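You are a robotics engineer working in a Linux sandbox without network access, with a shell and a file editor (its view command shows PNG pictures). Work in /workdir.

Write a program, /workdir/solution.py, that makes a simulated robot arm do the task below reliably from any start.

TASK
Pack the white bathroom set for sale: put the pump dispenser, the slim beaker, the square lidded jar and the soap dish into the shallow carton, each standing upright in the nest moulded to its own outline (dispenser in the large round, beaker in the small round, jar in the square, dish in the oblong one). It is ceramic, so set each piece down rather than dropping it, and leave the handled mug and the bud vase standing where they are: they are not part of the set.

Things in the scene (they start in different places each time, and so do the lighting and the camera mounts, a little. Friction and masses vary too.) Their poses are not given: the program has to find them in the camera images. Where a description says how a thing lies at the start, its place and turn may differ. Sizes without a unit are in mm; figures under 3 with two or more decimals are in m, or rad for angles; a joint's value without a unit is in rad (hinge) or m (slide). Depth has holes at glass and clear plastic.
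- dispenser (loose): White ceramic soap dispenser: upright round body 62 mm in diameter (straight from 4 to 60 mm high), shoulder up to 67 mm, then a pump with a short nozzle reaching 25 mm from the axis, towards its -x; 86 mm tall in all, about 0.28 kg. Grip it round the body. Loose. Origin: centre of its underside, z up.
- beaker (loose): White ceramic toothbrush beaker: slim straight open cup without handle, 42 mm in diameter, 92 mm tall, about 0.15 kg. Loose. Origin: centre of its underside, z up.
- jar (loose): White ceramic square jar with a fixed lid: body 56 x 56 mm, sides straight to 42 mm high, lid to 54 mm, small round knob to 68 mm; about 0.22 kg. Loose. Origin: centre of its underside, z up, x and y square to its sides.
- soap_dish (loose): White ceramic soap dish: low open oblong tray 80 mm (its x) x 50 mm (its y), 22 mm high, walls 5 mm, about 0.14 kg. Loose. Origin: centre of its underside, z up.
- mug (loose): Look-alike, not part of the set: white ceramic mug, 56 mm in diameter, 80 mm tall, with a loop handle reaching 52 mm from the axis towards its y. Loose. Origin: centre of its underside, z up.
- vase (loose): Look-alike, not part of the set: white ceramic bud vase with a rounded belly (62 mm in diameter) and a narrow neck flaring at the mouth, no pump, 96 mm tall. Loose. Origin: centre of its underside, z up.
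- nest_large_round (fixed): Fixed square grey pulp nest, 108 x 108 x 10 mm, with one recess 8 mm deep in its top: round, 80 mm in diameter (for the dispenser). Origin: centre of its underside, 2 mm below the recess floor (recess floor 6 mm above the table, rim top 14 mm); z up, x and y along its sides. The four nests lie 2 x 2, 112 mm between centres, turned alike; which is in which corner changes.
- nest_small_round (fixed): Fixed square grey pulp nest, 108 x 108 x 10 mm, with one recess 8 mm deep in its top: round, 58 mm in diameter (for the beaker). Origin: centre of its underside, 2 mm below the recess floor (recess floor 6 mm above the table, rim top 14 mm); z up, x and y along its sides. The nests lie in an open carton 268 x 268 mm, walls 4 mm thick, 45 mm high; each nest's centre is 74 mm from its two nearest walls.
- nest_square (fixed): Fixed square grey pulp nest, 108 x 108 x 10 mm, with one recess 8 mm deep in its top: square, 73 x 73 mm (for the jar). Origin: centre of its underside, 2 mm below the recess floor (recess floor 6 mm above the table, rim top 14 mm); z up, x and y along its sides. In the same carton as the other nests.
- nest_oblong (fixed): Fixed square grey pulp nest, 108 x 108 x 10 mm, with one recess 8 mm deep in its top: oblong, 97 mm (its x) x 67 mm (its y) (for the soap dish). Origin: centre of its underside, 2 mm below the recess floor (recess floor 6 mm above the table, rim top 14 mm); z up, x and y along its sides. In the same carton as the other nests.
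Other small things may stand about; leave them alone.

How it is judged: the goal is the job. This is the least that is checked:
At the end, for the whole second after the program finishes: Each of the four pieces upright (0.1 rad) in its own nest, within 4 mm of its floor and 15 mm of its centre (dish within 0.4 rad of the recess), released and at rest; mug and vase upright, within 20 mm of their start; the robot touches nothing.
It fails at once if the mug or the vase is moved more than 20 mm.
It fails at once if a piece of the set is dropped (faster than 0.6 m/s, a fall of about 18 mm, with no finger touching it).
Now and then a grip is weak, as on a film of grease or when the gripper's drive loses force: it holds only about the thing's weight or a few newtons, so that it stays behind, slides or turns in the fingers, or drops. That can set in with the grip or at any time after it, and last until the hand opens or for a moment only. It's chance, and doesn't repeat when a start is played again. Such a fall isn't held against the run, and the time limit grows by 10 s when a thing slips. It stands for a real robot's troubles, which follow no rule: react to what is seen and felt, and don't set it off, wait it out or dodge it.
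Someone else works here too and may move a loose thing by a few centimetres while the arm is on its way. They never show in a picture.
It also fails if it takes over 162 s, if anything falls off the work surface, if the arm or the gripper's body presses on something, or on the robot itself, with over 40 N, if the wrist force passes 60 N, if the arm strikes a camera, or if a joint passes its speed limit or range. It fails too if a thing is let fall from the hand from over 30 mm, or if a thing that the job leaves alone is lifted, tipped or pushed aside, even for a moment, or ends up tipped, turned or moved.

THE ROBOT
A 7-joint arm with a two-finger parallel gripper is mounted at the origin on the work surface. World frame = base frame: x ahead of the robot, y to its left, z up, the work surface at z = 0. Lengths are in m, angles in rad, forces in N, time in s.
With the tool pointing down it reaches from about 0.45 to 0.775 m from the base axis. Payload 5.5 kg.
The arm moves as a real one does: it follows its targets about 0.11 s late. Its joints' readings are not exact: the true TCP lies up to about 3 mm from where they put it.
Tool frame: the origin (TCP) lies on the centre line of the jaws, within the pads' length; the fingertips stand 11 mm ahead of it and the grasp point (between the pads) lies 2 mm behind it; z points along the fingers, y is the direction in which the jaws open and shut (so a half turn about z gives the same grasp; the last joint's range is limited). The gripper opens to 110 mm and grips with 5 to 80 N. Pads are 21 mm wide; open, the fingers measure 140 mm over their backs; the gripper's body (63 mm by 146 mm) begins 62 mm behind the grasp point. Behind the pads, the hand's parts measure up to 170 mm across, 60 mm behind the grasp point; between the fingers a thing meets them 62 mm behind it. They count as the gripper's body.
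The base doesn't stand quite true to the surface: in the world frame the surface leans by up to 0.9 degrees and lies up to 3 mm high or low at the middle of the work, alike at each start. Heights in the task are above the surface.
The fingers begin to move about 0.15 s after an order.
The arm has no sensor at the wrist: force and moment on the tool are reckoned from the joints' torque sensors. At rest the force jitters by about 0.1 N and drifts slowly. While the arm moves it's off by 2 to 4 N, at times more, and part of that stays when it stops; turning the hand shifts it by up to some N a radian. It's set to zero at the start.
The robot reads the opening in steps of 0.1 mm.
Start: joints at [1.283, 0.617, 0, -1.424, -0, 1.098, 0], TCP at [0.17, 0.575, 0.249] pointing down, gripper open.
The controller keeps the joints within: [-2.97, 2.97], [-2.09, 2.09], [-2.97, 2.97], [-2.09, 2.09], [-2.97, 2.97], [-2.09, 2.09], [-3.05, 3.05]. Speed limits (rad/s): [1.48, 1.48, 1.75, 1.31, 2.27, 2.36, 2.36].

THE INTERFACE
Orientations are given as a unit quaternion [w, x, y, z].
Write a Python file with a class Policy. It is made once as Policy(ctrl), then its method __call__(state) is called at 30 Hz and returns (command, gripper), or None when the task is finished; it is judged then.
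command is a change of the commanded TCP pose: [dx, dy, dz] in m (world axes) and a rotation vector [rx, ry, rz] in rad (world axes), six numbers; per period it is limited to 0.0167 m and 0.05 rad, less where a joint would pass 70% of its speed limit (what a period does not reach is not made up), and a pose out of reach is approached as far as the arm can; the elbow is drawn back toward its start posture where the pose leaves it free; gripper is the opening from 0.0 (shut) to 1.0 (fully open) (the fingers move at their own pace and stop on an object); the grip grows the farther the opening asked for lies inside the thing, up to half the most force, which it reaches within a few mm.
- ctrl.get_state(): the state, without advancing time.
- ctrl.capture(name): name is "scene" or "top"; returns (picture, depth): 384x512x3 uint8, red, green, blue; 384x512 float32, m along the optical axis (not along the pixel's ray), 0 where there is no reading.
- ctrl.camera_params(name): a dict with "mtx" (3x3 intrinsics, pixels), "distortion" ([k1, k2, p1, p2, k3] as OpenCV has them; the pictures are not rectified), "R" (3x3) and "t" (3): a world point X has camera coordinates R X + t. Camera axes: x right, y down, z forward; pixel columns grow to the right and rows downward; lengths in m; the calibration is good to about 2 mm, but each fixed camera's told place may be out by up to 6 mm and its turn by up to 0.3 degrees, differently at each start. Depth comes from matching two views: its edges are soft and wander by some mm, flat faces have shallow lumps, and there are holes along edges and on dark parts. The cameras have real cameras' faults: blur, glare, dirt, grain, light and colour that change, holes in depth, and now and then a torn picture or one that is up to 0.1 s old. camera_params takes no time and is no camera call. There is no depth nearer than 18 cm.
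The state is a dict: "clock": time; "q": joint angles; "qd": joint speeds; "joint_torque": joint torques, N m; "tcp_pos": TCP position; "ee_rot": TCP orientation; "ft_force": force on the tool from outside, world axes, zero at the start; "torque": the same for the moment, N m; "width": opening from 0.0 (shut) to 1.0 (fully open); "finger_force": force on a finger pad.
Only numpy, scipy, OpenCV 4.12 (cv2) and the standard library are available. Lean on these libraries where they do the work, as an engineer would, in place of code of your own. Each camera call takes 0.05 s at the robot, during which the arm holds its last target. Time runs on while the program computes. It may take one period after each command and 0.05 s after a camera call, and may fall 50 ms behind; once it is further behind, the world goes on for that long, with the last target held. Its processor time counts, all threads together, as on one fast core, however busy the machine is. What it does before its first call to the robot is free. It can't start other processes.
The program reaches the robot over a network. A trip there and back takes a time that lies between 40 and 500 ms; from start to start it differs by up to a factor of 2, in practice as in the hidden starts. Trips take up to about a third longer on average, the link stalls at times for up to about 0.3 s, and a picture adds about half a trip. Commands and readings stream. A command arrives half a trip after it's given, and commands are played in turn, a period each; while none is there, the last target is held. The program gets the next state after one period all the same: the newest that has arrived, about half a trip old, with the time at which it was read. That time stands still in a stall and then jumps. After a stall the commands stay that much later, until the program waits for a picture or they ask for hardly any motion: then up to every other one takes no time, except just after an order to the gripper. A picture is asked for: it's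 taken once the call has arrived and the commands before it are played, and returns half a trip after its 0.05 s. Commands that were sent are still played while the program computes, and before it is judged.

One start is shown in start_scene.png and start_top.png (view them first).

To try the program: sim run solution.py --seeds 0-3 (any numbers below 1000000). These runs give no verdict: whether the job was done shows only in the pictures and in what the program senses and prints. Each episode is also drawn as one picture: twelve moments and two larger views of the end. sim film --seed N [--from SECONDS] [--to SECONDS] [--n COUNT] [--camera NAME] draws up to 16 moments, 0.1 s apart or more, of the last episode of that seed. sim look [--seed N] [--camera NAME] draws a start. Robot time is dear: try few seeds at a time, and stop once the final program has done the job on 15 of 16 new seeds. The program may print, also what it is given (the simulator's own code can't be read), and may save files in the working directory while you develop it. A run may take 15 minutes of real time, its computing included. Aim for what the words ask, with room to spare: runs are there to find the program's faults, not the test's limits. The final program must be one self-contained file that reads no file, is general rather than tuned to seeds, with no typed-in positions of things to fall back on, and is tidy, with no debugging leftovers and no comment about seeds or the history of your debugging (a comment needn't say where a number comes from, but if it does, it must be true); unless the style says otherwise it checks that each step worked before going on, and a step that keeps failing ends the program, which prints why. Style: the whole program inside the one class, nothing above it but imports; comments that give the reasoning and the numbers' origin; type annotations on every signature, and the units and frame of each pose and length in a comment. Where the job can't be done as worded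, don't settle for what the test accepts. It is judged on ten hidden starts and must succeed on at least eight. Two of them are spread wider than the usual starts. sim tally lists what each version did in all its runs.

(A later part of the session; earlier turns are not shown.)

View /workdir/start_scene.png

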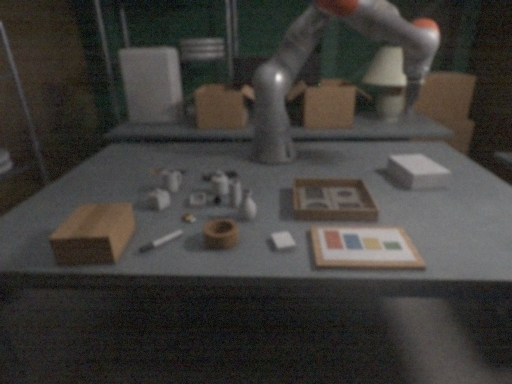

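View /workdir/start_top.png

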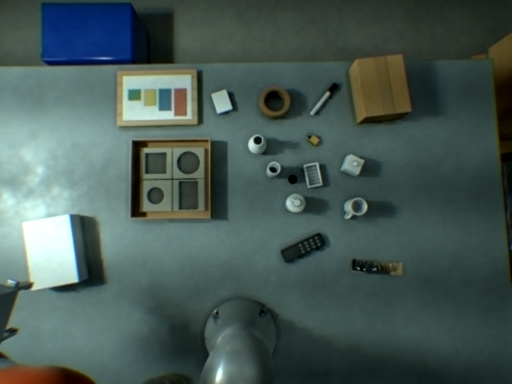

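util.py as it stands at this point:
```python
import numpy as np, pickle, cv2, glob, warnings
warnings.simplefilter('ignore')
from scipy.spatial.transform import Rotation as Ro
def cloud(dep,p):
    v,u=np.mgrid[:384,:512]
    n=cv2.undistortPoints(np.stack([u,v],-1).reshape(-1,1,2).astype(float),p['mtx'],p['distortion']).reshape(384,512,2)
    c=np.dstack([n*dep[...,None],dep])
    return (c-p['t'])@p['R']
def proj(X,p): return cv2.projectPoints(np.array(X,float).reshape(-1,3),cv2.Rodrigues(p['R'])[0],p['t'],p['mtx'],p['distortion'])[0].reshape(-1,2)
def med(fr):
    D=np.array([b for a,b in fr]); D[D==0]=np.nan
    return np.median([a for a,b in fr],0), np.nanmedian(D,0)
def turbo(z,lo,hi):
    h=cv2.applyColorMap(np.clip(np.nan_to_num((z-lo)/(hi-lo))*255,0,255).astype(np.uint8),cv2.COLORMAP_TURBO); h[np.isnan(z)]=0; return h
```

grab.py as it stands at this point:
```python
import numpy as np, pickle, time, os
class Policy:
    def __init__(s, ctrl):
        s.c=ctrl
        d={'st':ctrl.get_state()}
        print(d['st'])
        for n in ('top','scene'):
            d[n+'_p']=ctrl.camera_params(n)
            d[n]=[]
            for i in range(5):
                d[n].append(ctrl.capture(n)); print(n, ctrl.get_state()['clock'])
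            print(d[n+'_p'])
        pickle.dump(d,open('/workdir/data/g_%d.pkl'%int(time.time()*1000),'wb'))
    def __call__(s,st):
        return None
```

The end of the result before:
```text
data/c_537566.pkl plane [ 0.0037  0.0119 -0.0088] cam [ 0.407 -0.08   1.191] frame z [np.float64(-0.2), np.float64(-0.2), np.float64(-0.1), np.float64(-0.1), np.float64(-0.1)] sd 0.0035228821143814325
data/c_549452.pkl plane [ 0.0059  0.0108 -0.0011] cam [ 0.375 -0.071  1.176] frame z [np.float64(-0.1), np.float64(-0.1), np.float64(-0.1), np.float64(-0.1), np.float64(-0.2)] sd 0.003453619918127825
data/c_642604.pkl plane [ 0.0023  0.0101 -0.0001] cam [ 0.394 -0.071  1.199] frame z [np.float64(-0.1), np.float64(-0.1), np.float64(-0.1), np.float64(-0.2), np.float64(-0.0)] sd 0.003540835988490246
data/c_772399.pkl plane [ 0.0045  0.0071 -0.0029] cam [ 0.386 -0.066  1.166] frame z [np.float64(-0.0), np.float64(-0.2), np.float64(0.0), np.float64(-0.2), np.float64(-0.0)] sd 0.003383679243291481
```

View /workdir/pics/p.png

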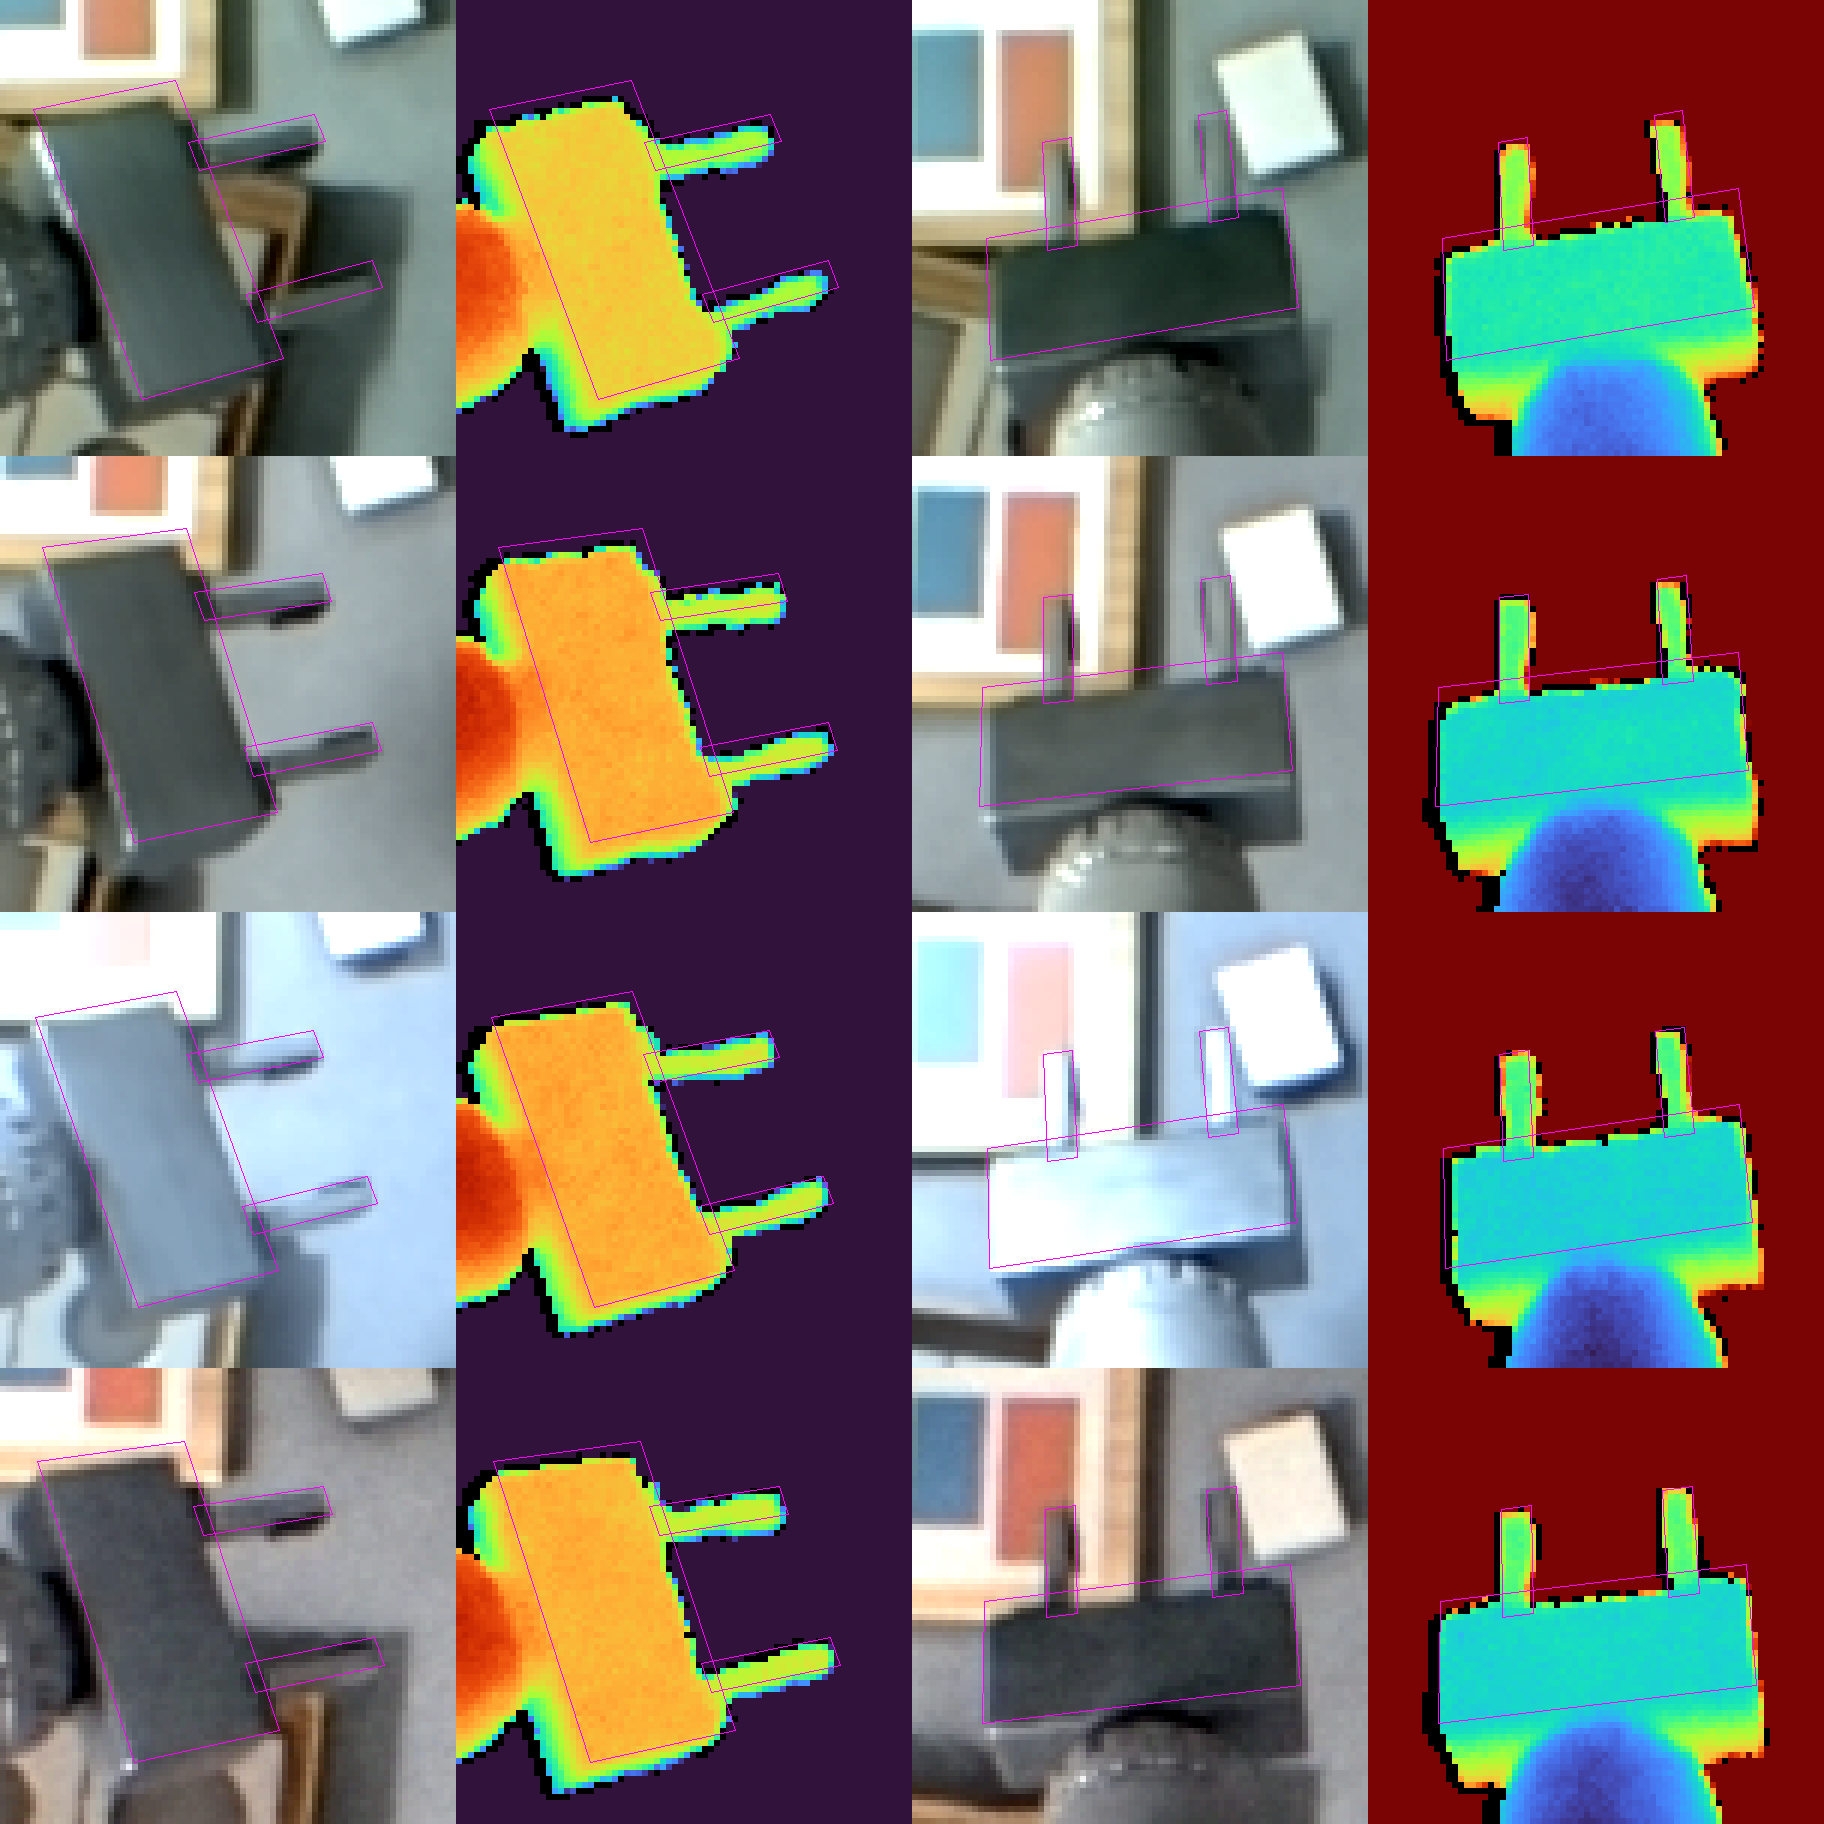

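```bash
cd /workdir; cat > hand.py <<'E'
from util import *
from scipy import ndimage as ni
np.set_printoptions(precision=1,suppress=True,linewidth=200)
for f in sorted(glob.glob('data/c_*')):
    d=pickle.load(open(f,'rb')); p=d['par']['top']; print(f)
    for tag,st,sh in d['shots'][1:]:
      for fr in (sh['top'],sh['top'][:2],sh['top'][3:]):
        R=Ro.from_quat(np.roll(st['ee_rot'],-1)).as_matrix(); sx=np.sign(R[2,0])
        im,D=med(fr); P=cloud(D,p); T=(P-st['tcp_pos'])@R
        M=np.mean([np.where(b>0,cloud(b,p)[...,2]>.11,0.5) for a,b in fr],0)
        M0=np.mean([np.where(b>0,cloud(b,p)[...,2]>.11,0.) for a,b in fr],0)
        face=(abs(T[...,1])<.055)&(T[...,2]<-.08)&(T[...,2]>-.12)&(abs(T[...,0]*sx-.03)<.02)
        out=[np.median(T[face][:,0])*sx]
        ys=np.arange(-.1,.1001,.001); zs=np.arange(-.13,.04,.001)
        def samp(x,M):
            Y,Z=np.meshgrid(ys,zs); uv=proj(np.c_[np.full(Y.size,x),Y.ravel(),Z.ravel()]@R.T+st['tcp_pos'],p)
            return ni.map_coordinates(M,uv.T[::-1],order=1).reshape(Y.shape)
        for m in (M,M0):
            S=samp(0,m); a=S[(zs>-.04)&(zs<0)].mean(0); 
            L=(ys<-.015)&(ys>-.065); Rr=(ys>.015)&(ys<.065); c=[(a*ys)[k].sum()/a[k].sum() for k in(L,Rr)]
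            out+=[np.mean(c),(c[1]-c[0])/2,a[L|Rr].sum()*.0005]
            b=S[:,(abs(ys-c[0])<.004)|(abs(ys-c[1])<.004)].mean(1); out+=[-.015+b[zs>-.015].sum()*.001]
            S=samp(sx*.02,m); a=S[(zs>-.115)&(zs<-.085)].mean(0); out+=[(a*ys).sum()/a.sum(),a.sum()*.001]
            b=S[:,abs(ys)<.02].mean(1); out+=[-.09+b[zs>-.09].sum()*.001]
        print(tag.ljust(7),np.array(out)*1e3)
print('face | fing y, half sep, width, tip, body y, width, front | same valid only')
E
python3 hand.py
```

```text
data/c_537566.pkl
side    [ 16.6   2.8  40.6  19.2  12.6   6.  152.9 -63.5   2.9  40.7  15.3   9.7   6.  147.1 -67.2]
side    [ 16.8   2.5  40.4  19.5  12.3   6.1 152.  -62.9   2.6  40.7  15.9   9.3   5.9 146.2 -66.9]
side    [ 16.8   3.2  40.8  18.7  12.9   6.5 154.3 -64.    3.2  40.6  14.8  10.6   6.6 148.1 -67.4]
radial  [ 17.7   2.5  40.7  17.8  17.    3.  148.6 -62.7   2.3  40.8  14.2  14.    2.7 141.4 -66.6]
radial  [ 18.    2.4  40.6  17.8  17.5   3.  148.3 -62.3   2.3  40.7  13.8  13.9   2.8 140.8 -66.6]
radial  [ 17.5   2.5  40.6  17.9  16.9   3.  148.6 -62.5   2.5  40.7  14.1  13.8   2.6 141.7 -66.3]
data/c_549452.pkl
side    [ 23.    3.3  40.7  20.2  14.9   7.1 155.7 -60.7   3.5  40.5  15.6  12.2   7.3 151.2 -65.6]
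side    [ 23.    3.6  40.5  19.9  14.7   7.5 155.5 -60.    3.6  40.1  15.   12.9   7.8 150.6 -65.2]
side    [ 23.2   3.2  40.7  19.7  14.9   7.1 156.1 -60.8   3.2  40.9  15.5  11.5   7.2 151.6 -65.2]
radial  [ 22.9   1.6  40.9  17.2  19.8   1.6 150.2 -62.5   1.7  40.8  13.   16.7   1.  144.1 -65.3]
radial  [ 22.7   1.6  40.7  17.1  19.5   1.7 150.1 -62.5   1.4  40.7  12.8  16.6   1.  144.  -64.5]
radial  [ 22.9   1.6  41.   17.2  20.2   1.5 150.3 -62.5   1.8  40.8  13.1  17.1   0.9 143.9 -66.2]
data/c_642604.pkl
side    [ 23.1   1.1  41.7  19.6  15.8   3.4 155.1 -64.    1.3  41.5  15.7  13.9   3.8 150.9 -66.9]
side    [ 22.8   1.   41.8  19.6  15.8   3.6 155.5 -64.    1.   41.8  15.6  13.7   4.1 150.7 -67.3]
side    [ 23.    0.9  41.7  19.3  16.8   3.3 155.1 -63.9   1.4  41.3  15.8  14.6   3.9 151.8 -66.7]
radial  [ 25.    0.8  40.2  20.1  21.3  -0.6 149.  -60.6   0.4  39.8  14.5  18.7  -1.7 141.9 -64.2]
radial  [ 24.8   0.9  40.1  20.3  21.3  -1.1 148.6 -60.    0.5  39.7  14.   18.9  -2.6 141.4 -64.6]
radial  [ 25.2   0.5  40.1  20.1  21.5  -0.1 148.8 -61.1   0.2  40.   15.   17.9  -0.8 141.8 -64.1]
data/c_772399.pkl
side    [ 22.    0.7  41.   20.   15.4   3.6 154.5 -62.5   1.1  41.5  15.7  12.8   3.9 148.9 -65.5]
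side    [ 21.9   1.1  41.1  20.5  15.2   4.1 154.3 -62.5   1.4  41.4  16.3  12.7   4.6 149.4 -65.4]
side    [ 21.9   0.3  41.1  19.2  14.8   3.3 154.7 -62.5   0.3  41.8  14.1  12.2   3.5 148.8 -65.5]
radial  [ 23.3   1.7  41.7  20.4  20.    2.3 152.2 -61.6   1.7  41.4  15.5  18.7   1.2 146.2 -64.5]
radial  [ 23.1   1.8  42.   20.2  20.7   2.2 152.4 -61.5   1.7  41.7  15.3  19.7   1.3 146.6 -64.6]
radial  [ 23.3   1.7  41.7  20.5  19.9   2.4 152.4 -61.5   1.8  41.3  15.8  17.9   1.2 146.4 -64.3]
face | fing y, half sep, width, tip, body y, width, front | same valid only
```

```bash
cd /workdir; cat > grab.py <<'E'
import numpy as np, pickle
class Policy:
    def __init__(s, ctrl):
        d={'st':ctrl.get_state()}
        for n,k in (('top',4),('scene',2)):
            d[n+'_p']=ctrl.camera_params(n)
            d[n]=[ctrl.capture(n) for i in range(k)]
        pickle.dump(d,open('/workdir/data/g_%d.pkl'%int(abs(d['top_p']['t'][0])*1e7),'wb'))
    def __call__(s,st):
        return None
E
sim run grab.py --seeds 8-19 | grep -c ran
cat > mont.py <<'E'
from util import *
def starts():
    for f in sorted(glob.glob('data/g_*')):
        d=pickle.load(open(f,'rb')); yield f,d['top_p'],d['top']
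    for f in sorted(glob.glob('data/c_*')):
        d=pickle.load(open(f,'rb')); yield f,d['par']['top'],d['shots'][0][2]['top']
if __name__=='__main__':
    ims=[med(fr)[0][50:290,50:450,::-1].astype(np.uint8) for f,p,fr in starts()]
    cv2.imwrite('pics/p.png',np.vstack([np.hstack(ims[i:i+4]) for i in range(0,20,4)]))
E
python3 mont.py
```

View /workdir/pics/p.png

```text
12
```

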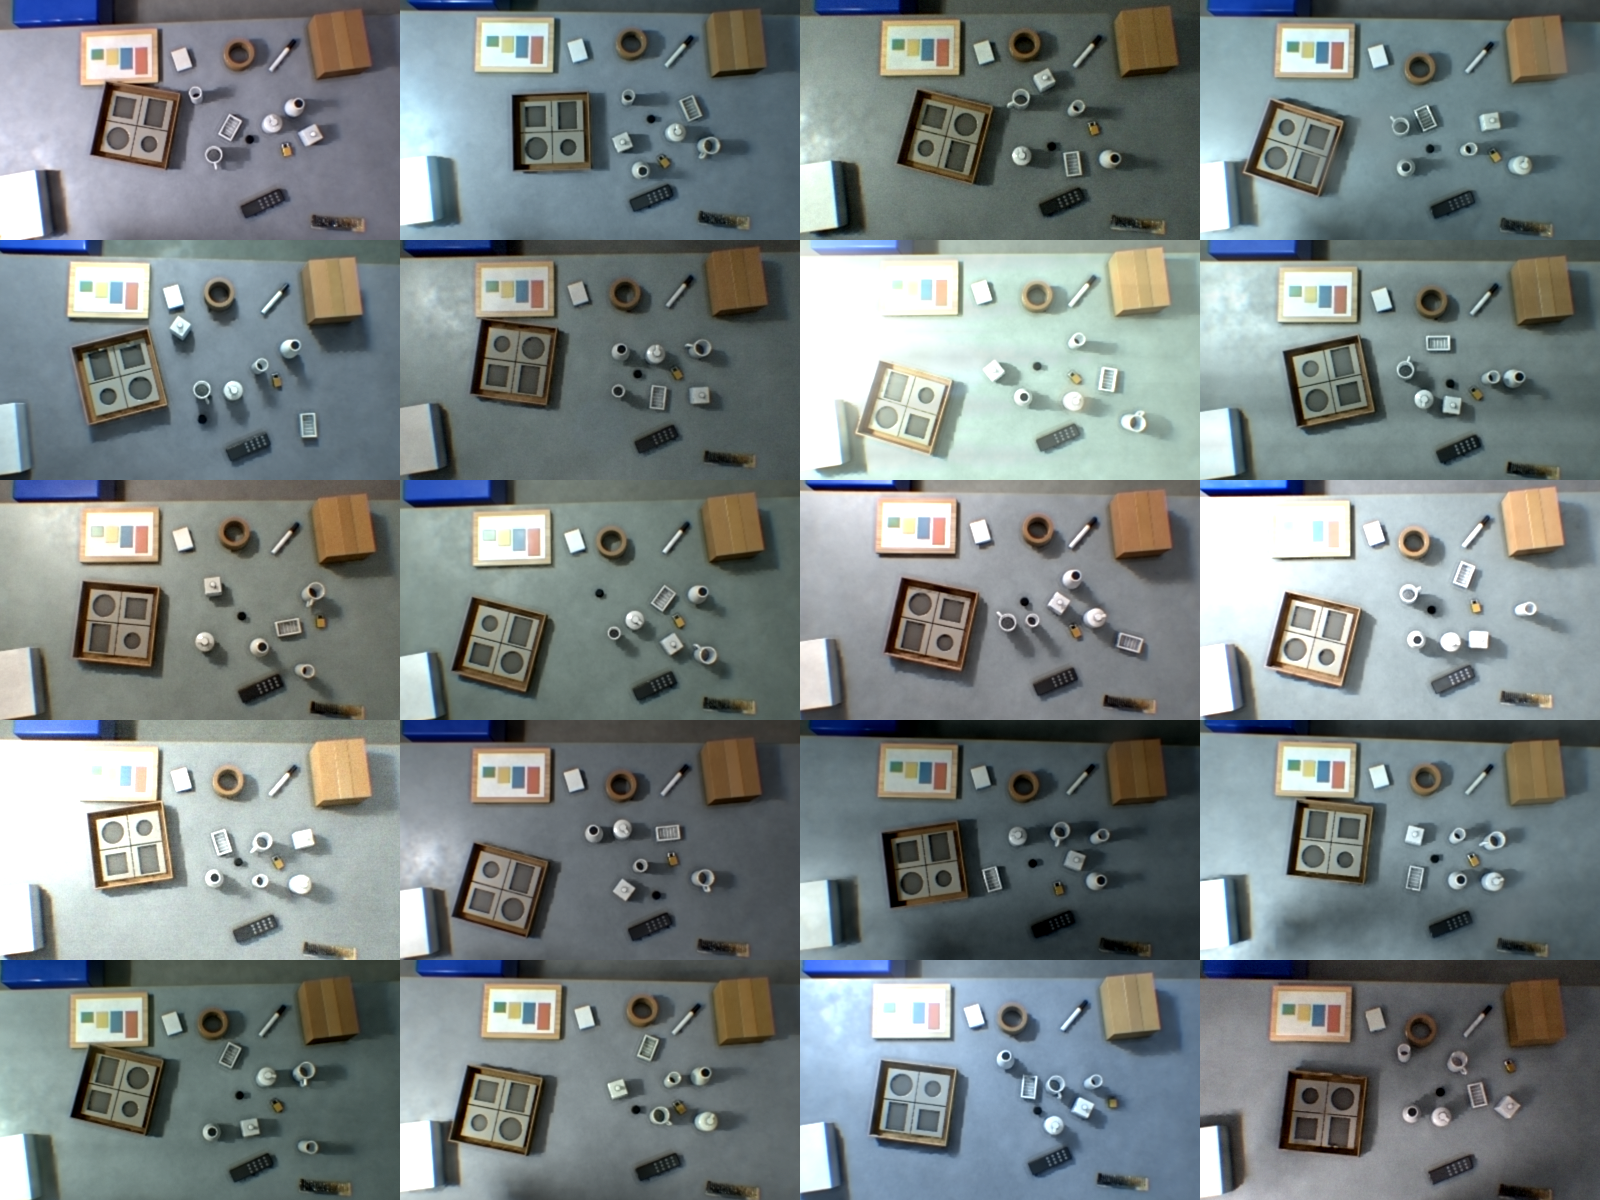

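```bash
cd /workdir; cat > perc.py <<'E'
from util import *
from mont import starts
from scipy import ndimage as ni, optimize as op
import time
OUT={
 'dispenser':(True,[(31,31,0),(31,31,60),(22,22,66),(9,9,67),(9,9,86),(0,0,86)]),
 'beaker':(True,[(21,21,0),(21,21,92),(17.5,17.5,92),(17.5,17.5,6),(0,0,6)]),
 'jar':(False,[(28,28,0),(28,28,42),(28,28,54),(7,7,54),(7,7,68),(0,0,68)]),
 'dish':(False,[(40,25,0),(40,25,22),(35,20,22),(35,20,6),(15,0,6)]),
 'mug':(True,[(28,28,0),(28,28,80),(24,24,80),(24,24,6),(0,0,6)]),
 'vase':(True,[(22,22,0),(31,31,28),(24,24,50),(12,12,72),(18,18,96),(0,0,96)]),
 'carton':(False,[(134,134,0),(134,134,45),(130,130,45),(130,130,4),(110,110,4),(110,110,12),(0,0,12)]),
}
def surface(rnd,rings,step=1.2):
    out=[]
    for a,b in zip(np.array(rings[:-1],float),np.array(rings[1:],float)):
        for hx,hy,z in np.linspace(a,b,int(abs(b-a).max()/step)+2):
            if rnd: t=np.linspace(0,2*np.pi,int(7*hx/step)+1); xy=hx*np.c_[np.cos(t),np.sin(t)]
            else:
                c=np.array([[1,1],[-1,1],[-1,-1],[1,-1],[1,1]])*[hx,hy]
                xy=np.vstack([np.linspace(p,q,int(abs(q-p).max()/step)+2) for p,q in zip(c[:-1],c[1:])])
            out.append(np.c_[xy,np.full(len(xy),z)])
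    return np.vstack(out)/1000
M={k:surface(*v) for k,v in OUT.items()}
def rot2(a): return np.array([[np.cos(a),-np.sin(a)],[np.sin(a),np.cos(a)]])
CELL=.004; X0=np.array([.2,-.65]); SZ=(180,340)
def heights(p,fr):
    im,D=med(fr); P=cloud(D,p)
    m=(P[...,0]>.3)&(P[...,0]<.85)&(abs(P[...,1])<.5)&(abs(P[...,2])<.03); X=P[m]; A=np.c_[X[:,:2],np.ones(len(X))]; k=np.ones(len(X),bool)
    for s in (.01,.006,.004,.004,.004): c=np.linalg.lstsq(A[k],X[k,2],rcond=None)[0]; k=abs(A@c-X[:,2])<s
    P[...,2]-=P[...,:2]@c[:2]+c[2]; C=-p['R'].T@p['t']; C[2]-=C[:2]@c[:2]+c[2]
    return im,P,C
def splat(xy,z,org,cell,sz):
    ij=np.rint((xy-org)/cell).astype(int); k=((ij>=0)&(ij<sz)).all(1); H=np.zeros(sz,np.float32); np.maximum.at(H,tuple(ij[k].T),z[k]); return H
def cands(H,name,yaws,K=3):
    pts=M[name]; n=int(np.hypot(*pts[:,:2].T).max()/CELL)+4; best=np.full(H.shape,np.inf); arg=np.zeros(H.shape)
    Hp=np.pad(H,n)
    for y in yaws:
        T=splat(pts[:,:2]@rot2(y).T,pts[:,2],-n*CELL,CELL,(2*n+1,)*2); mask=ni.binary_dilation(T>0,iterations=2).astype(np.float32)
        T=ni.gaussian_filter(T,1.)
        s=cv2.matchTemplate(Hp,T,cv2.TM_SQDIFF,mask=mask)/(T*T*mask).sum(); k=s<best; best[k]=s[k]; arg[k]=y
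    pk=np.argwhere(best==ni.minimum_filter(best,9)); pk=pk[np.argsort(best[tuple(pk.T)])[:K]]
    return [(np.r_[X0+q*CELL,arg[tuple(q)]],best[tuple(q)]) for q in pk]
def fit(P,C,name,pose,sig=.0032,dbg=False):
    pts=M[name]; zr=pts[:,2].max()*.7; F=.0016; pose=pose.copy()
    flat=lambda X:C[:2]+(X[:,:2]-C[:2])*((C[2]-zr)/(C[2]-X[:,2:]))
    rad=np.hypot(*pts[:,:2].T).max()+.045
    X=P.reshape(-1,3); X=X[(abs(X[:,:2]-pose[:2])<rad+.03).all(1)]; q=flat(X); n=int(rad/F); base=0
    for it in range(2):
        W=np.c_[pts[:,:2]@rot2(pose[2]).T+pose[:2],pts[:,2]]
        T=splat(flat(W)-pose[:2],W[:,2]+1e-6,-n*F,F,(2*n+1,)*2); mask=ni.binary_dilation(T>0,iterations=5)
        S=ni.gaussian_filter((T>0)*1.,sig/F); T=ni.gaussian_filter(T,sig/F)
        r=(q-pose[:2])/F; k=ni.map_coordinates(mask,r.T+n,order=0); r=r[k]; h=X[k,2]
        def res(x):
            c=((r-x[:2])@rot2(x[2]/20)).T+n
            return (ni.map_coordinates(T,c,order=1)+x[3]*.001*ni.map_coordinates(S,c,order=1)-h)*1000
        s=op.least_squares(lambda x:np.r_[res(x),x[2]*(1e3 if OUT[name][0] else 0)],np.zeros(4),loss='soft_l1',f_scale=4,diff_step=None,xtol=1e-3,ftol=1e-3)
        pose+=np.r_[s.x[:2]*F,s.x[2]/20]
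    e=res(s.x); cost=np.abs(e).mean()/(np.abs(e+h*1000).mean())
    if dbg: return pose,cost,s.x[3],(X[k],e)
    return pose,cost,s.x[3]
YAWS={'jar':np.arange(6)*np.pi/12,'dish':np.arange(12)*np.pi/12,'carton':np.arange(18)*np.pi/36}
if __name__=='__main__':
  tiles=[]
  for f,p,fr in starts():
    t=time.time(); im,P,C=heights(p,fr); X=P.reshape(-1,3); X=X[np.isfinite(X[:,2])]; H=ni.gaussian_filter(splat(X[:,:2],X[:,2],X0,CELL,SZ),.5)
    line=f[5:12]; row=[]
    for name in M:
        cs=cands(H,name,YAWS.get(name,[0]),1 if name=='carton' else 3); rs=[fit(P,C,name,c,dbg=True) for c,s in cs]; o=np.argsort([r[1] for r in rs])
        b=rs[o[0]]; line+=' | %s %d %.2f/%.2f b%+.1f'%(name[:4],o[0],b[1],rs[o[1]][1] if len(o)>1 else 0,b[2])
        Xk,e=b[3]; W=Xk.copy(); W[:,2]+=(-p['R'].T@p['t'])[2]-C[2]; uv=np.rint(proj(W,p)).astype(int); E=np.full((384,512),np.nan); E[uv[:,1],uv[:,0]]=e; u,v=uv.mean(0).astype(int)
        if name!='carton': row.append(cv2.resize(np.hstack([turbo(P[v-18:v+18,u-18:u+18,2],0,.1),turbo(E[v-18:v+18,u-18:u+18],-25,25)]),None,fx=4,fy=4,interpolation=0))
    print(line,'%.2fs'%(time.time()-t)); tiles.append(np.hstack(row))
  cv2.imwrite('pics/p.png',np.vstack(tiles[:9]))
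E
OMP_NUM_THREADS=1 python3 perc.py
```

View /workdir/pics/p.png

```text
g_15664 | disp 0 0.09/0.20 b-0.1 | beak 0 0.14/0.49 b-1.7 | jar 0 0.17/0.21 b-5.1 | dish 0 0.34/0.53 b-2.1 | mug 0 0.34/0.92 b+0.0 | vase 1 0.10/0.27 b-0.6 | cart 0 0.31/0.00 b-1.7 1.97s
g_17992 | disp 0 0.12/0.22 b-0.5 | beak 0 0.17/0.73 b-5.8 | jar 0 0.17/0.21 b-2.7 | dish 0 0.25/0.56 b-0.3 | mug 0 0.21/0.73 b-2.9 | vase 0 0.11/0.26 b-2.5 | cart 0 0.29/0.00 b-1.3 1.98s
g_17992 | disp 0 0.13/0.20 b-0.3 | beak 0 0.20/0.48 b-3.4 | jar 0 0.14/0.20 b-3.7 | dish 0 0.28/0.54 b-1.2 | mug 0 0.23/0.94 b-3.8 | vase 1 0.08/0.25 b+2.7 | cart 0 0.29/0.00 b-1.6 1.75s
g_17992 | disp 0 0.09/0.21 b+0.5 | beak 0 0.18/0.48 b-1.0 | jar 0 0.14/0.18 b-2.7 | dish 0 0.29/0.49 b-1.2 | mug 0 0.22/0.94 b-2.5 | vase 0 0.07/0.28 b+2.3 | cart 0 0.29/0.00 b-2.4 1.77s
g_17992 | disp 0 0.11/0.19 b-1.1 | beak 0 0.14/0.54 b-3.2 | jar 0 0.16/0.32 b-4.5 | dish 0 0.29/0.55 b-1.2 | mug 0 0.29/0.94 b-2.4 | vase 1 0.13/0.27 b+1.8 | cart 0 0.29/0.00 b-1.8 2.07s
g_35374 | disp 0 0.13/0.30 b+0.0 | beak 0 0.27/0.55 b-1.0 | jar 0 0.19/0.20 b-4.7 | dish 0 0.32/0.60 b-1.4 | mug 0 0.18/0.98 b-3.4 | vase 1 0.08/0.24 b+1.8 | cart 0 0.30/0.00 b-2.1 1.99s
g_38328 | disp 0 0.11/0.24 b-0.4 | beak 0 0.21/0.61 b-4.3 | jar 0 0.17/0.22 b-4.0 | dish 0 0.27/0.53 b-0.6 | mug 0 0.20/0.96 b-2.9 | vase 0 0.12/0.26 b-2.6 | cart 0 0.29/0.00 b-2.2 2.00s
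g_39601 | disp 0 0.10/0.20 b+2.0 | beak 0 0.16/0.57 b+0.0 | jar 0 0.13/0.20 b-2.2 | dish 0 0.24/0.54 b-0.2 | mug 0 0.21/0.96 b-2.6 | vase 1 0.11/0.29 b+1.6 | cart 0 0.31/0.00 b-1.8 2.12s
g_39895 | disp 0 0.13/0.22 b-1.5 | beak 0 0.15/0.55 b-2.1 | jar 0 0.15/0.26 b-3.7 | dish 0 0.34/0.57 b-1.4 | mug 0 0.22/0.96 b-3.3 | vase 0 0.07/0.25 b+2.6 | cart 0 0.27/0.00 b-1.7 1.64s
g_45314 | disp 0 0.11/0.20 b-0.3 | beak 0 0.22/0.60 b-1.4 | jar 0 0.13/0.33 b-3.2 | dish 0 0.28/0.48 b-0.7 | mug 0 0.22/0.71 b-3.0 | vase 1 0.12/0.27 b+0.5 | cart 0 0.29/0.00 b-2.1 1.31s
g_49246 | disp 0 0.10/0.18 b-1.0 | beak 0 0.22/0.71 b+1.0 | jar 0 0.10/0.21 b-1.6 | dish 0 0.29/0.55 b-1.8 | mug 0 0.36/0.94 b-5.9 | vase 1 0.07/0.25 b-0.6 | cart 0 0.29/0.00 b-1.6 1.33s
g_50095 | disp 0 0.14/0.20 b-1.7 | beak 0 0.12/0.54 b-0.6 | jar 0 0.14/0.28 b+0.0 | dish 0 0.35/0.52 b-1.6 | mug 0 0.25/0.95 b-3.7 | vase 0 0.08/0.22 b+2.1 | cart 0 0.30/0.00 b-2.0 1.28s
g_52741 | disp 0 0.09/0.21 b+0.2 | beak 0 0.22/0.75 b-1.0 | jar 0 0.12/0.20 b-2.3 | dish 0 0.36/0.59 b-1.2 | mug 0 0.21/0.70 b-2.5 | vase 0 0.09/0.27 b+0.2 | cart 0 0.26/0.00 b-1.3 1.32s
g_64122 | disp 0 0.09/0.22 b-0.4 | beak 0 0.18/0.95 b-2.7 | jar 0 0.15/0.21 b-2.1 | dish 0 0.32/0.54 b-1.4 | mug 0 0.19/0.97 b-3.6 | vase 0 0.07/0.26 b+2.2 | cart 0 0.28/0.00 b-1.6 1.35s
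g_66587 | disp 0 0.08/0.22 b+1.0 | beak 0 0.11/0.49 b-3.1 | jar 0 0.16/0.18 b-4.4 | dish 0 0.37/0.51 b-1.6 | mug 0 0.26/0.95 b-3.8 | vase 0 0.09/0.29 b+2.4 | cart 0 0.30/0.00 b-1.8 1.39s
g_67809 | disp 0 0.10/0.21 b+0.7 | beak 0 0.17/0.57 b-2.5 | jar 0 0.15/0.25 b-2.8 | dish 0 0.31/0.52 b-1.5 | mug 0 0.19/0.74 b-2.5 | vase 1 0.09/0.28 b+1.8 | cart 0 0.32/0.00 b-2.1 1.23s
c_53756 | disp 0 0.08/0.18 b-0.2 | beak 0 0.18/0.70 b-3.4 | jar 0 0.10/0.21 b-0.5 | dish 0 0.34/0.48 b-2.1 | mug 0 0.18/0.94 b-3.0 | vase 0 0.10/0.29 b+1.1 | cart 0 0.29/0.00 b-2.1 1.34s
c_54945 | disp 0 0.12/0.20 b-1.2 | beak 0 0.18/0.71 b-0.5 | jar 0 0.13/0.21 b-2.8 | dish 0 0.26/0.61 b-1.2 | mug 0 0.25/0.94 b-2.8 | vase 1 0.08/0.23 b-0.8 | cart 0 0.30/0.00 b-2.6 1.28s
c_64260 | disp 0 0.08/0.18 b+1.6 | beak 0 0.16/0.48 b-3.4 | jar 0 0.17/0.29 b-5.0 | dish 0 0.32/0.53 b-1.0 | mug 0 0.24/0.80 b-3.4 | vase 1 0.09/0.32 b-2.3 | cart 0 0.31/0.00 b-1.9 1.60s
c_77239 | disp 0 0.09/0.20 b+1.0 | beak 0 0.14/0.75 b-4.0 | jar 0 0.16/0.19 b-4.4 | dish 0 0.27/0.55 b-1.0 | mug 0 0.22/0.94 b-3.3 | vase 0 0.08/0.28 b+2.8 | cart 0 0.29/0.00 b-1.8 1.77s
```

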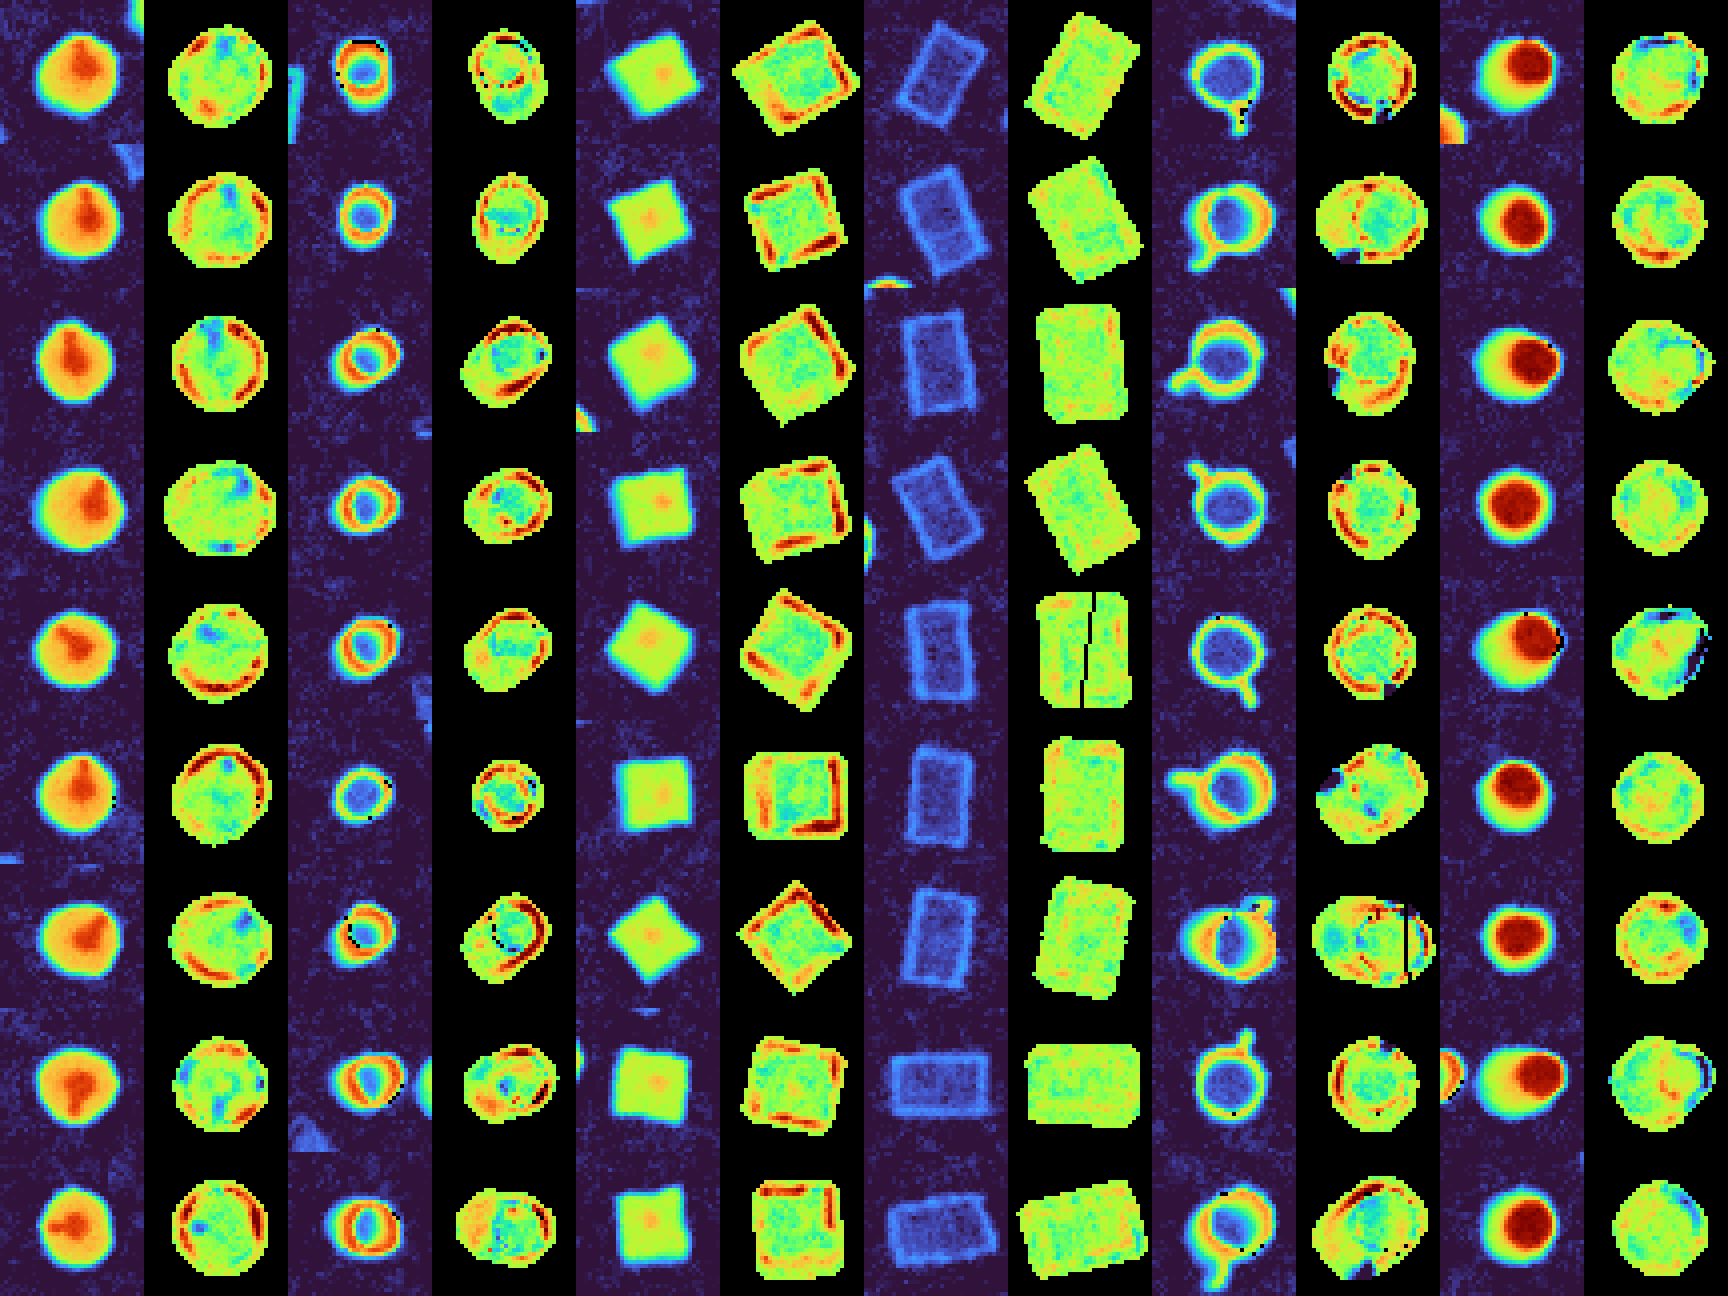

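```bash
cd /workdir; cat > tune.py <<'E'
import perc
from perc import *
S=[]
for f,p,fr in starts():
    im,P,C=heights(p,fr); X=P.reshape(-1,3); X=X[np.isfinite(X[:,2])]; H=ni.gaussian_filter(splat(X[:,:2],X[:,2],X0,CELL,SZ),.5); po={}
    for name in M:
        rs=[fit(P,C,name,c) for c,s in cands(H,name,YAWS.get(name,[0]),1 if name=='carton' else 2)]; po[name]=min(rs,key=lambda r:r[1]+abs(r[2])*.01)[0]
    S.append((p,im,P,C,po))
pickle.dump(S,open('data/S.pkl','wb'))
def ev(name,rings,sig=.0032):
    M[name]=surface(OUT[name][0],rings); r=[fit(P,C,name,po[name],sig)[1:] for p,im,P,C,po in S]; print(name,rings,sig,np.mean(r,0).round(3),np.std(r,0).round(2))
for sig in(.0026,.0032,.0038):
  for s in (0.5,1): ev('beaker',[(21-s,21-s,0),(21-s,21-s,92),(17.5+s,17.5+s,92),(17.5+s,17.5+s,6),(0,0,6)],sig)
for l,l2 in((27.3,27.3),(26,26),(25,25),(24,24),(27.3,24),(27.3,22)): ev('jar',[(27.3,27.3,0),(27.3,27.3,42),(l,l,42),(l2,l2,54),(7,7,54),(7,7,68),(0,0,68)])
for a,b in((22,9),(16,9),(26,9),(22,11),(22,7)): ev('dispenser',[(30.3,30.3,0),(30.3,30.3,60),(a,a,67),(b,b,67),(b,b,86),(0,0,86)])
for z in(4,6,8): ev('dish',[(39.3,24.3,0),(39.3,24.3,22),(35.7,20.7,22),(35.7,20.7,z),(15,0,z)])
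E
OMP_NUM_THREADS=1 python3 tune.py
cat > colchk.py <<'E'
from perc import *
S=pickle.load(open('data/S.pkl','rb'))
def outline(rnd,hx,hy):
    if rnd: t=np.linspace(0,2*np.pi,60,endpoint=False); n=np.c_[np.cos(t),np.sin(t)]; return n*hx,n
    t=np.linspace(-.8,.8,15); o=np.ones(15)
    return np.vstack([np.c_[o*hx,t*hy],np.c_[-o*hx,t*hy],np.c_[t*hx,o*hy],np.c_[t*hx,-o*hy]]),np.repeat([[1,0],[-1,0],[0,1],[0,-1]],15,0)
res={}
for p,im,P,C,po in S:
    g=im.mean(2); dz=(-p['R'].T@p['t'])[2]-C[2]
    def I(xy,z,x): return ni.map_coordinates(g,proj(np.c_[xy@rot2(x[2]).T+x[:2],np.full(len(xy),z+dz)],p).T[::-1],order=3,prefilter=False)
    for name,(rnd,hx,hy,z,ridge) in {'dish':(0,.0375,.0225,.022,1),'beaker':(1,.0195,.0195,.092,1),'jar':(0,.026,.026,.054,0),'dispenser':(1,.031,.031,.06,0),'carton':(0,.11,.11,.014,0)}.items():
        q,n=outline(rnd,hx,hy)
        def f(d):
            x=po[name]+d*[.001,.001,.0 if rnd else .001/hx]
            if ridge: return -(2*I(q,z,x)-I(q+n*.005,z,x)-I(q-n*.005,z,x)).mean()
            return -(I(q-n*.002,z,x)-I(q+n*.002,z,x)).mean()
        r=op.minimize(f,np.zeros(3),method='Nelder-Mead',options=dict(initial_simplex=np.r_[np.zeros((1,3)),np.eye(3)]))
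        res.setdefault(name,[]).append(r.x)
np.set_printoptions(precision=1,suppress=True,linewidth=200)
for k,v in res.items(): v=np.array(v); print(k,v.mean(0),v.std(0)); print(v[:,:2].T)
E
python3 colchk.py
```

```text
beaker [(20.5, 20.5, 0), (20.5, 20.5, 92), (18.0, 18.0, 92), (18.0, 18.0, 6), (0, 0, 6)] 0.0026 [ 0.167 -0.065] [0.04 1.59]
beaker [(20, 20, 0), (20, 20, 92), (18.5, 18.5, 92), (18.5, 18.5, 6), (0, 0, 6)] 0.0026 [0.15  4.083] [0.03 1.91]
beaker [(20.5, 20.5, 0), (20.5, 20.5, 92), (18.0, 18.0, 92), (18.0, 18.0, 6), (0, 0, 6)] 0.0032 [0.156 0.959] [0.03 1.79]
beaker [(20, 20, 0), (20, 20, 92), (18.5, 18.5, 92), (18.5, 18.5, 6), (0, 0, 6)] 0.0032 [0.148 4.983] [0.04 1.94]
beaker [(20.5, 20.5, 0), (20.5, 20.5, 92), (18.0, 18.0, 92), (18.0, 18.0, 6), (0, 0, 6)] 0.0038 [0.172 1.788] [0.03 1.55]
beaker [(20, 20, 0), (20, 20, 92), (18.5, 18.5, 92), (18.5, 18.5, 6), (0, 0, 6)] 0.0038 [0.174 5.226] [0.04 2.21]
jar [(27.3, 27.3, 0), (27.3, 27.3, 42), (27.3, 27.3, 42), (27.3, 27.3, 54), (7, 7, 54), (7, 7, 68), (0, 0, 68)] 0.0032 [ 0.114 -2.247] [0.02 1.28]
jar [(27.3, 27.3, 0), (27.3, 27.3, 42), (26, 26, 42), (26, 26, 54), (7, 7, 54), (7, 7, 68), (0, 0, 68)] 0.0032 [ 0.097 -1.194] [0.01 1.17]
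jar [(27.3, 27.3, 0), (27.3, 27.3, 42), (25, 25, 42), (25, 25, 54), (7, 7, 54), (7, 7, 68), (0, 0, 68)] 0.0032 [ 0.096 -0.489] [0.01 1.12]
jar [(27.3, 27.3, 0), (27.3, 27.3, 42), (24, 24, 42), (24, 24, 54), (7, 7, 54), (7, 7, 68), (0, 0, 68)] 0.0032 [0.098 0.05 ] [0.01 1.13]
jar [(27.3, 27.3, 0), (27.3, 27.3, 42), (27.3, 27.3, 42), (24, 24, 54), (7, 7, 54), (7, 7, 68), (0, 0, 68)] 0.0032 [ 0.094 -0.454] [0.01 1.11]
jar [(27.3, 27.3, 0), (27.3, 27.3, 42), (27.3, 27.3, 42), (22, 22, 54), (7, 7, 54), (7, 7, 68), (0, 0, 68)] 0.0032 [0.1   0.118] [0.01 1.14]
dispenser [(30.3, 30.3, 0), (30.3, 30.3, 60), (22, 22, 67), (9, 9, 67), (9, 9, 86), (0, 0, 86)] 0.0032 [0.093 0.362] [0.01 0.97]
dispenser [(30.3, 30.3, 0), (30.3, 30.3, 60), (16, 16, 67), (9, 9, 67), (9, 9, 86), (0, 0, 86)] 0.0032 [0.092 1.325] [0.01 1.  ]
dispenser [(30.3, 30.3, 0), (30.3, 30.3, 60), (26, 26, 67), (9, 9, 67), (9, 9, 86), (0, 0, 86)] 0.0032 [ 0.097 -0.256] [0.01 0.98]
dispenser [(30.3, 30.3, 0), (30.3, 30.3, 60), (22, 22, 67), (11, 11, 67), (11, 11, 86), (0, 0, 86)] 0.0032 [ 0.09  -0.655] [0.01 0.98]
dispenser [(30.3, 30.3, 0), (30.3, 30.3, 60), (22, 22, 67), (7, 7, 67), (7, 7, 86), (0, 0, 86)] 0.0032 [0.102 0.965] [0.01 1.07]
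dish [(39.3, 24.3, 0), (39.3, 24.3, 22), (35.7, 20.7, 22), (35.7, 20.7, 4), (15, 0, 4)] 0.0032 [0.279 1.135] [0.03 0.43]
dish [(39.3, 24.3, 0), (39.3, 24.3, 22), (35.7, 20.7, 22), (35.7, 20.7, 6), (15, 0, 6)] 0.0032 [ 0.272 -0.201] [0.03 0.46]
dish [(39.3, 24.3, 0), (39.3, 24.3, 22), (35.7, 20.7, 22), (35.7, 20.7, 8), (15, 0, 8)] 0.0032 [ 0.279 -1.558] [0.02 0.49]
dish [-0.4  1.1 -0.2] [0.9 1.  1.7]
[[ 0.8 -0.9 -0.3 -1.  -1.  -1.2 -0.1 -0.4 -0.1  2.2 -0.3 -0.1 -1.6 -0.7 -0.6 -0.2 -0.4 -2.3  0.6 -0.2]
 [-0.9  1.4  1.7  1.6  2.   1.1  1.1  0.2  0.7 -0.4  2.2  0.9  0.6  3.1  1.3  0.1  1.2  0.9  1.   3.1]]
beaker [-0.3  1.1 -0.6] [1.  1.1 1.1]
[[-2.1  0.6 -0.4 -0.1 -0.2 -0.6  0.8 -0.4  0.9  1.2  0.6 -1.8  0.6 -1.5 -1.5 -1.5  1.1 -0.5 -0.3 -1. ]
 [-0.1  1.1 -0.   2.3  0.5  1.7  2.9  0.4  0.2 -0.8  0.9  3.3  0.7  0.6  1.7  1.   1.9  2.5  1.4 -0.5]]
jar [0.3 0.8 0.2] [1.5 1.2 1.5]
[[-0.5 -1.7 -0.2 -0.2  3.1  1.8 -3.7  1.   2.2 -0.3  1.3  0.8  2.   0.3  0.  -0.5 -0.3 -1.2  2.2 -1.2]
 [ 0.5  1.5  3.1  2.2  1.5 -0.5 -2.  -0.2  1.7  1.3  0.7  0.  -0.2  2.2 -0.3  0.3  1.   0.3  2.1  0.3]]
dispenser [-0.3  1.8 -1. ] [1.2 1.4 1.4]
[[-0.8 -1.2 -0.5  0.   1.2 -1.7 -0.3  0.7  0.4  1.2  1.2  0.4  0.7 -1.3 -2.9  0.   0.2  0.2  0.1 -2.8]
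 [ 2.3  2.1  0.9  3.2  0.4  0.6  5.   1.7  1.2 -0.7  1.1  4.6  2.4  0.6  0.3  1.5  1.2  2.   2.6  2.1]]
carton [0.5 1.1 0. ] [0.8 0.8 0.5]
[[-0.5  1.  -0.  -0.8 -0.1  2.2 -0.7  1.7  1.1  1.4  0.7  0.5  0.7  0.5  0.7  0.5  0.4  1.1  0.4 -0.8]
 [ 1.2 -0.5  0.8  2.4  1.3  2.8  0.7  1.4  1.2  1.7  0.5  0.6  1.4  1.4  0.2  1.1  0.7  1.5  2.2  0.3]]
```

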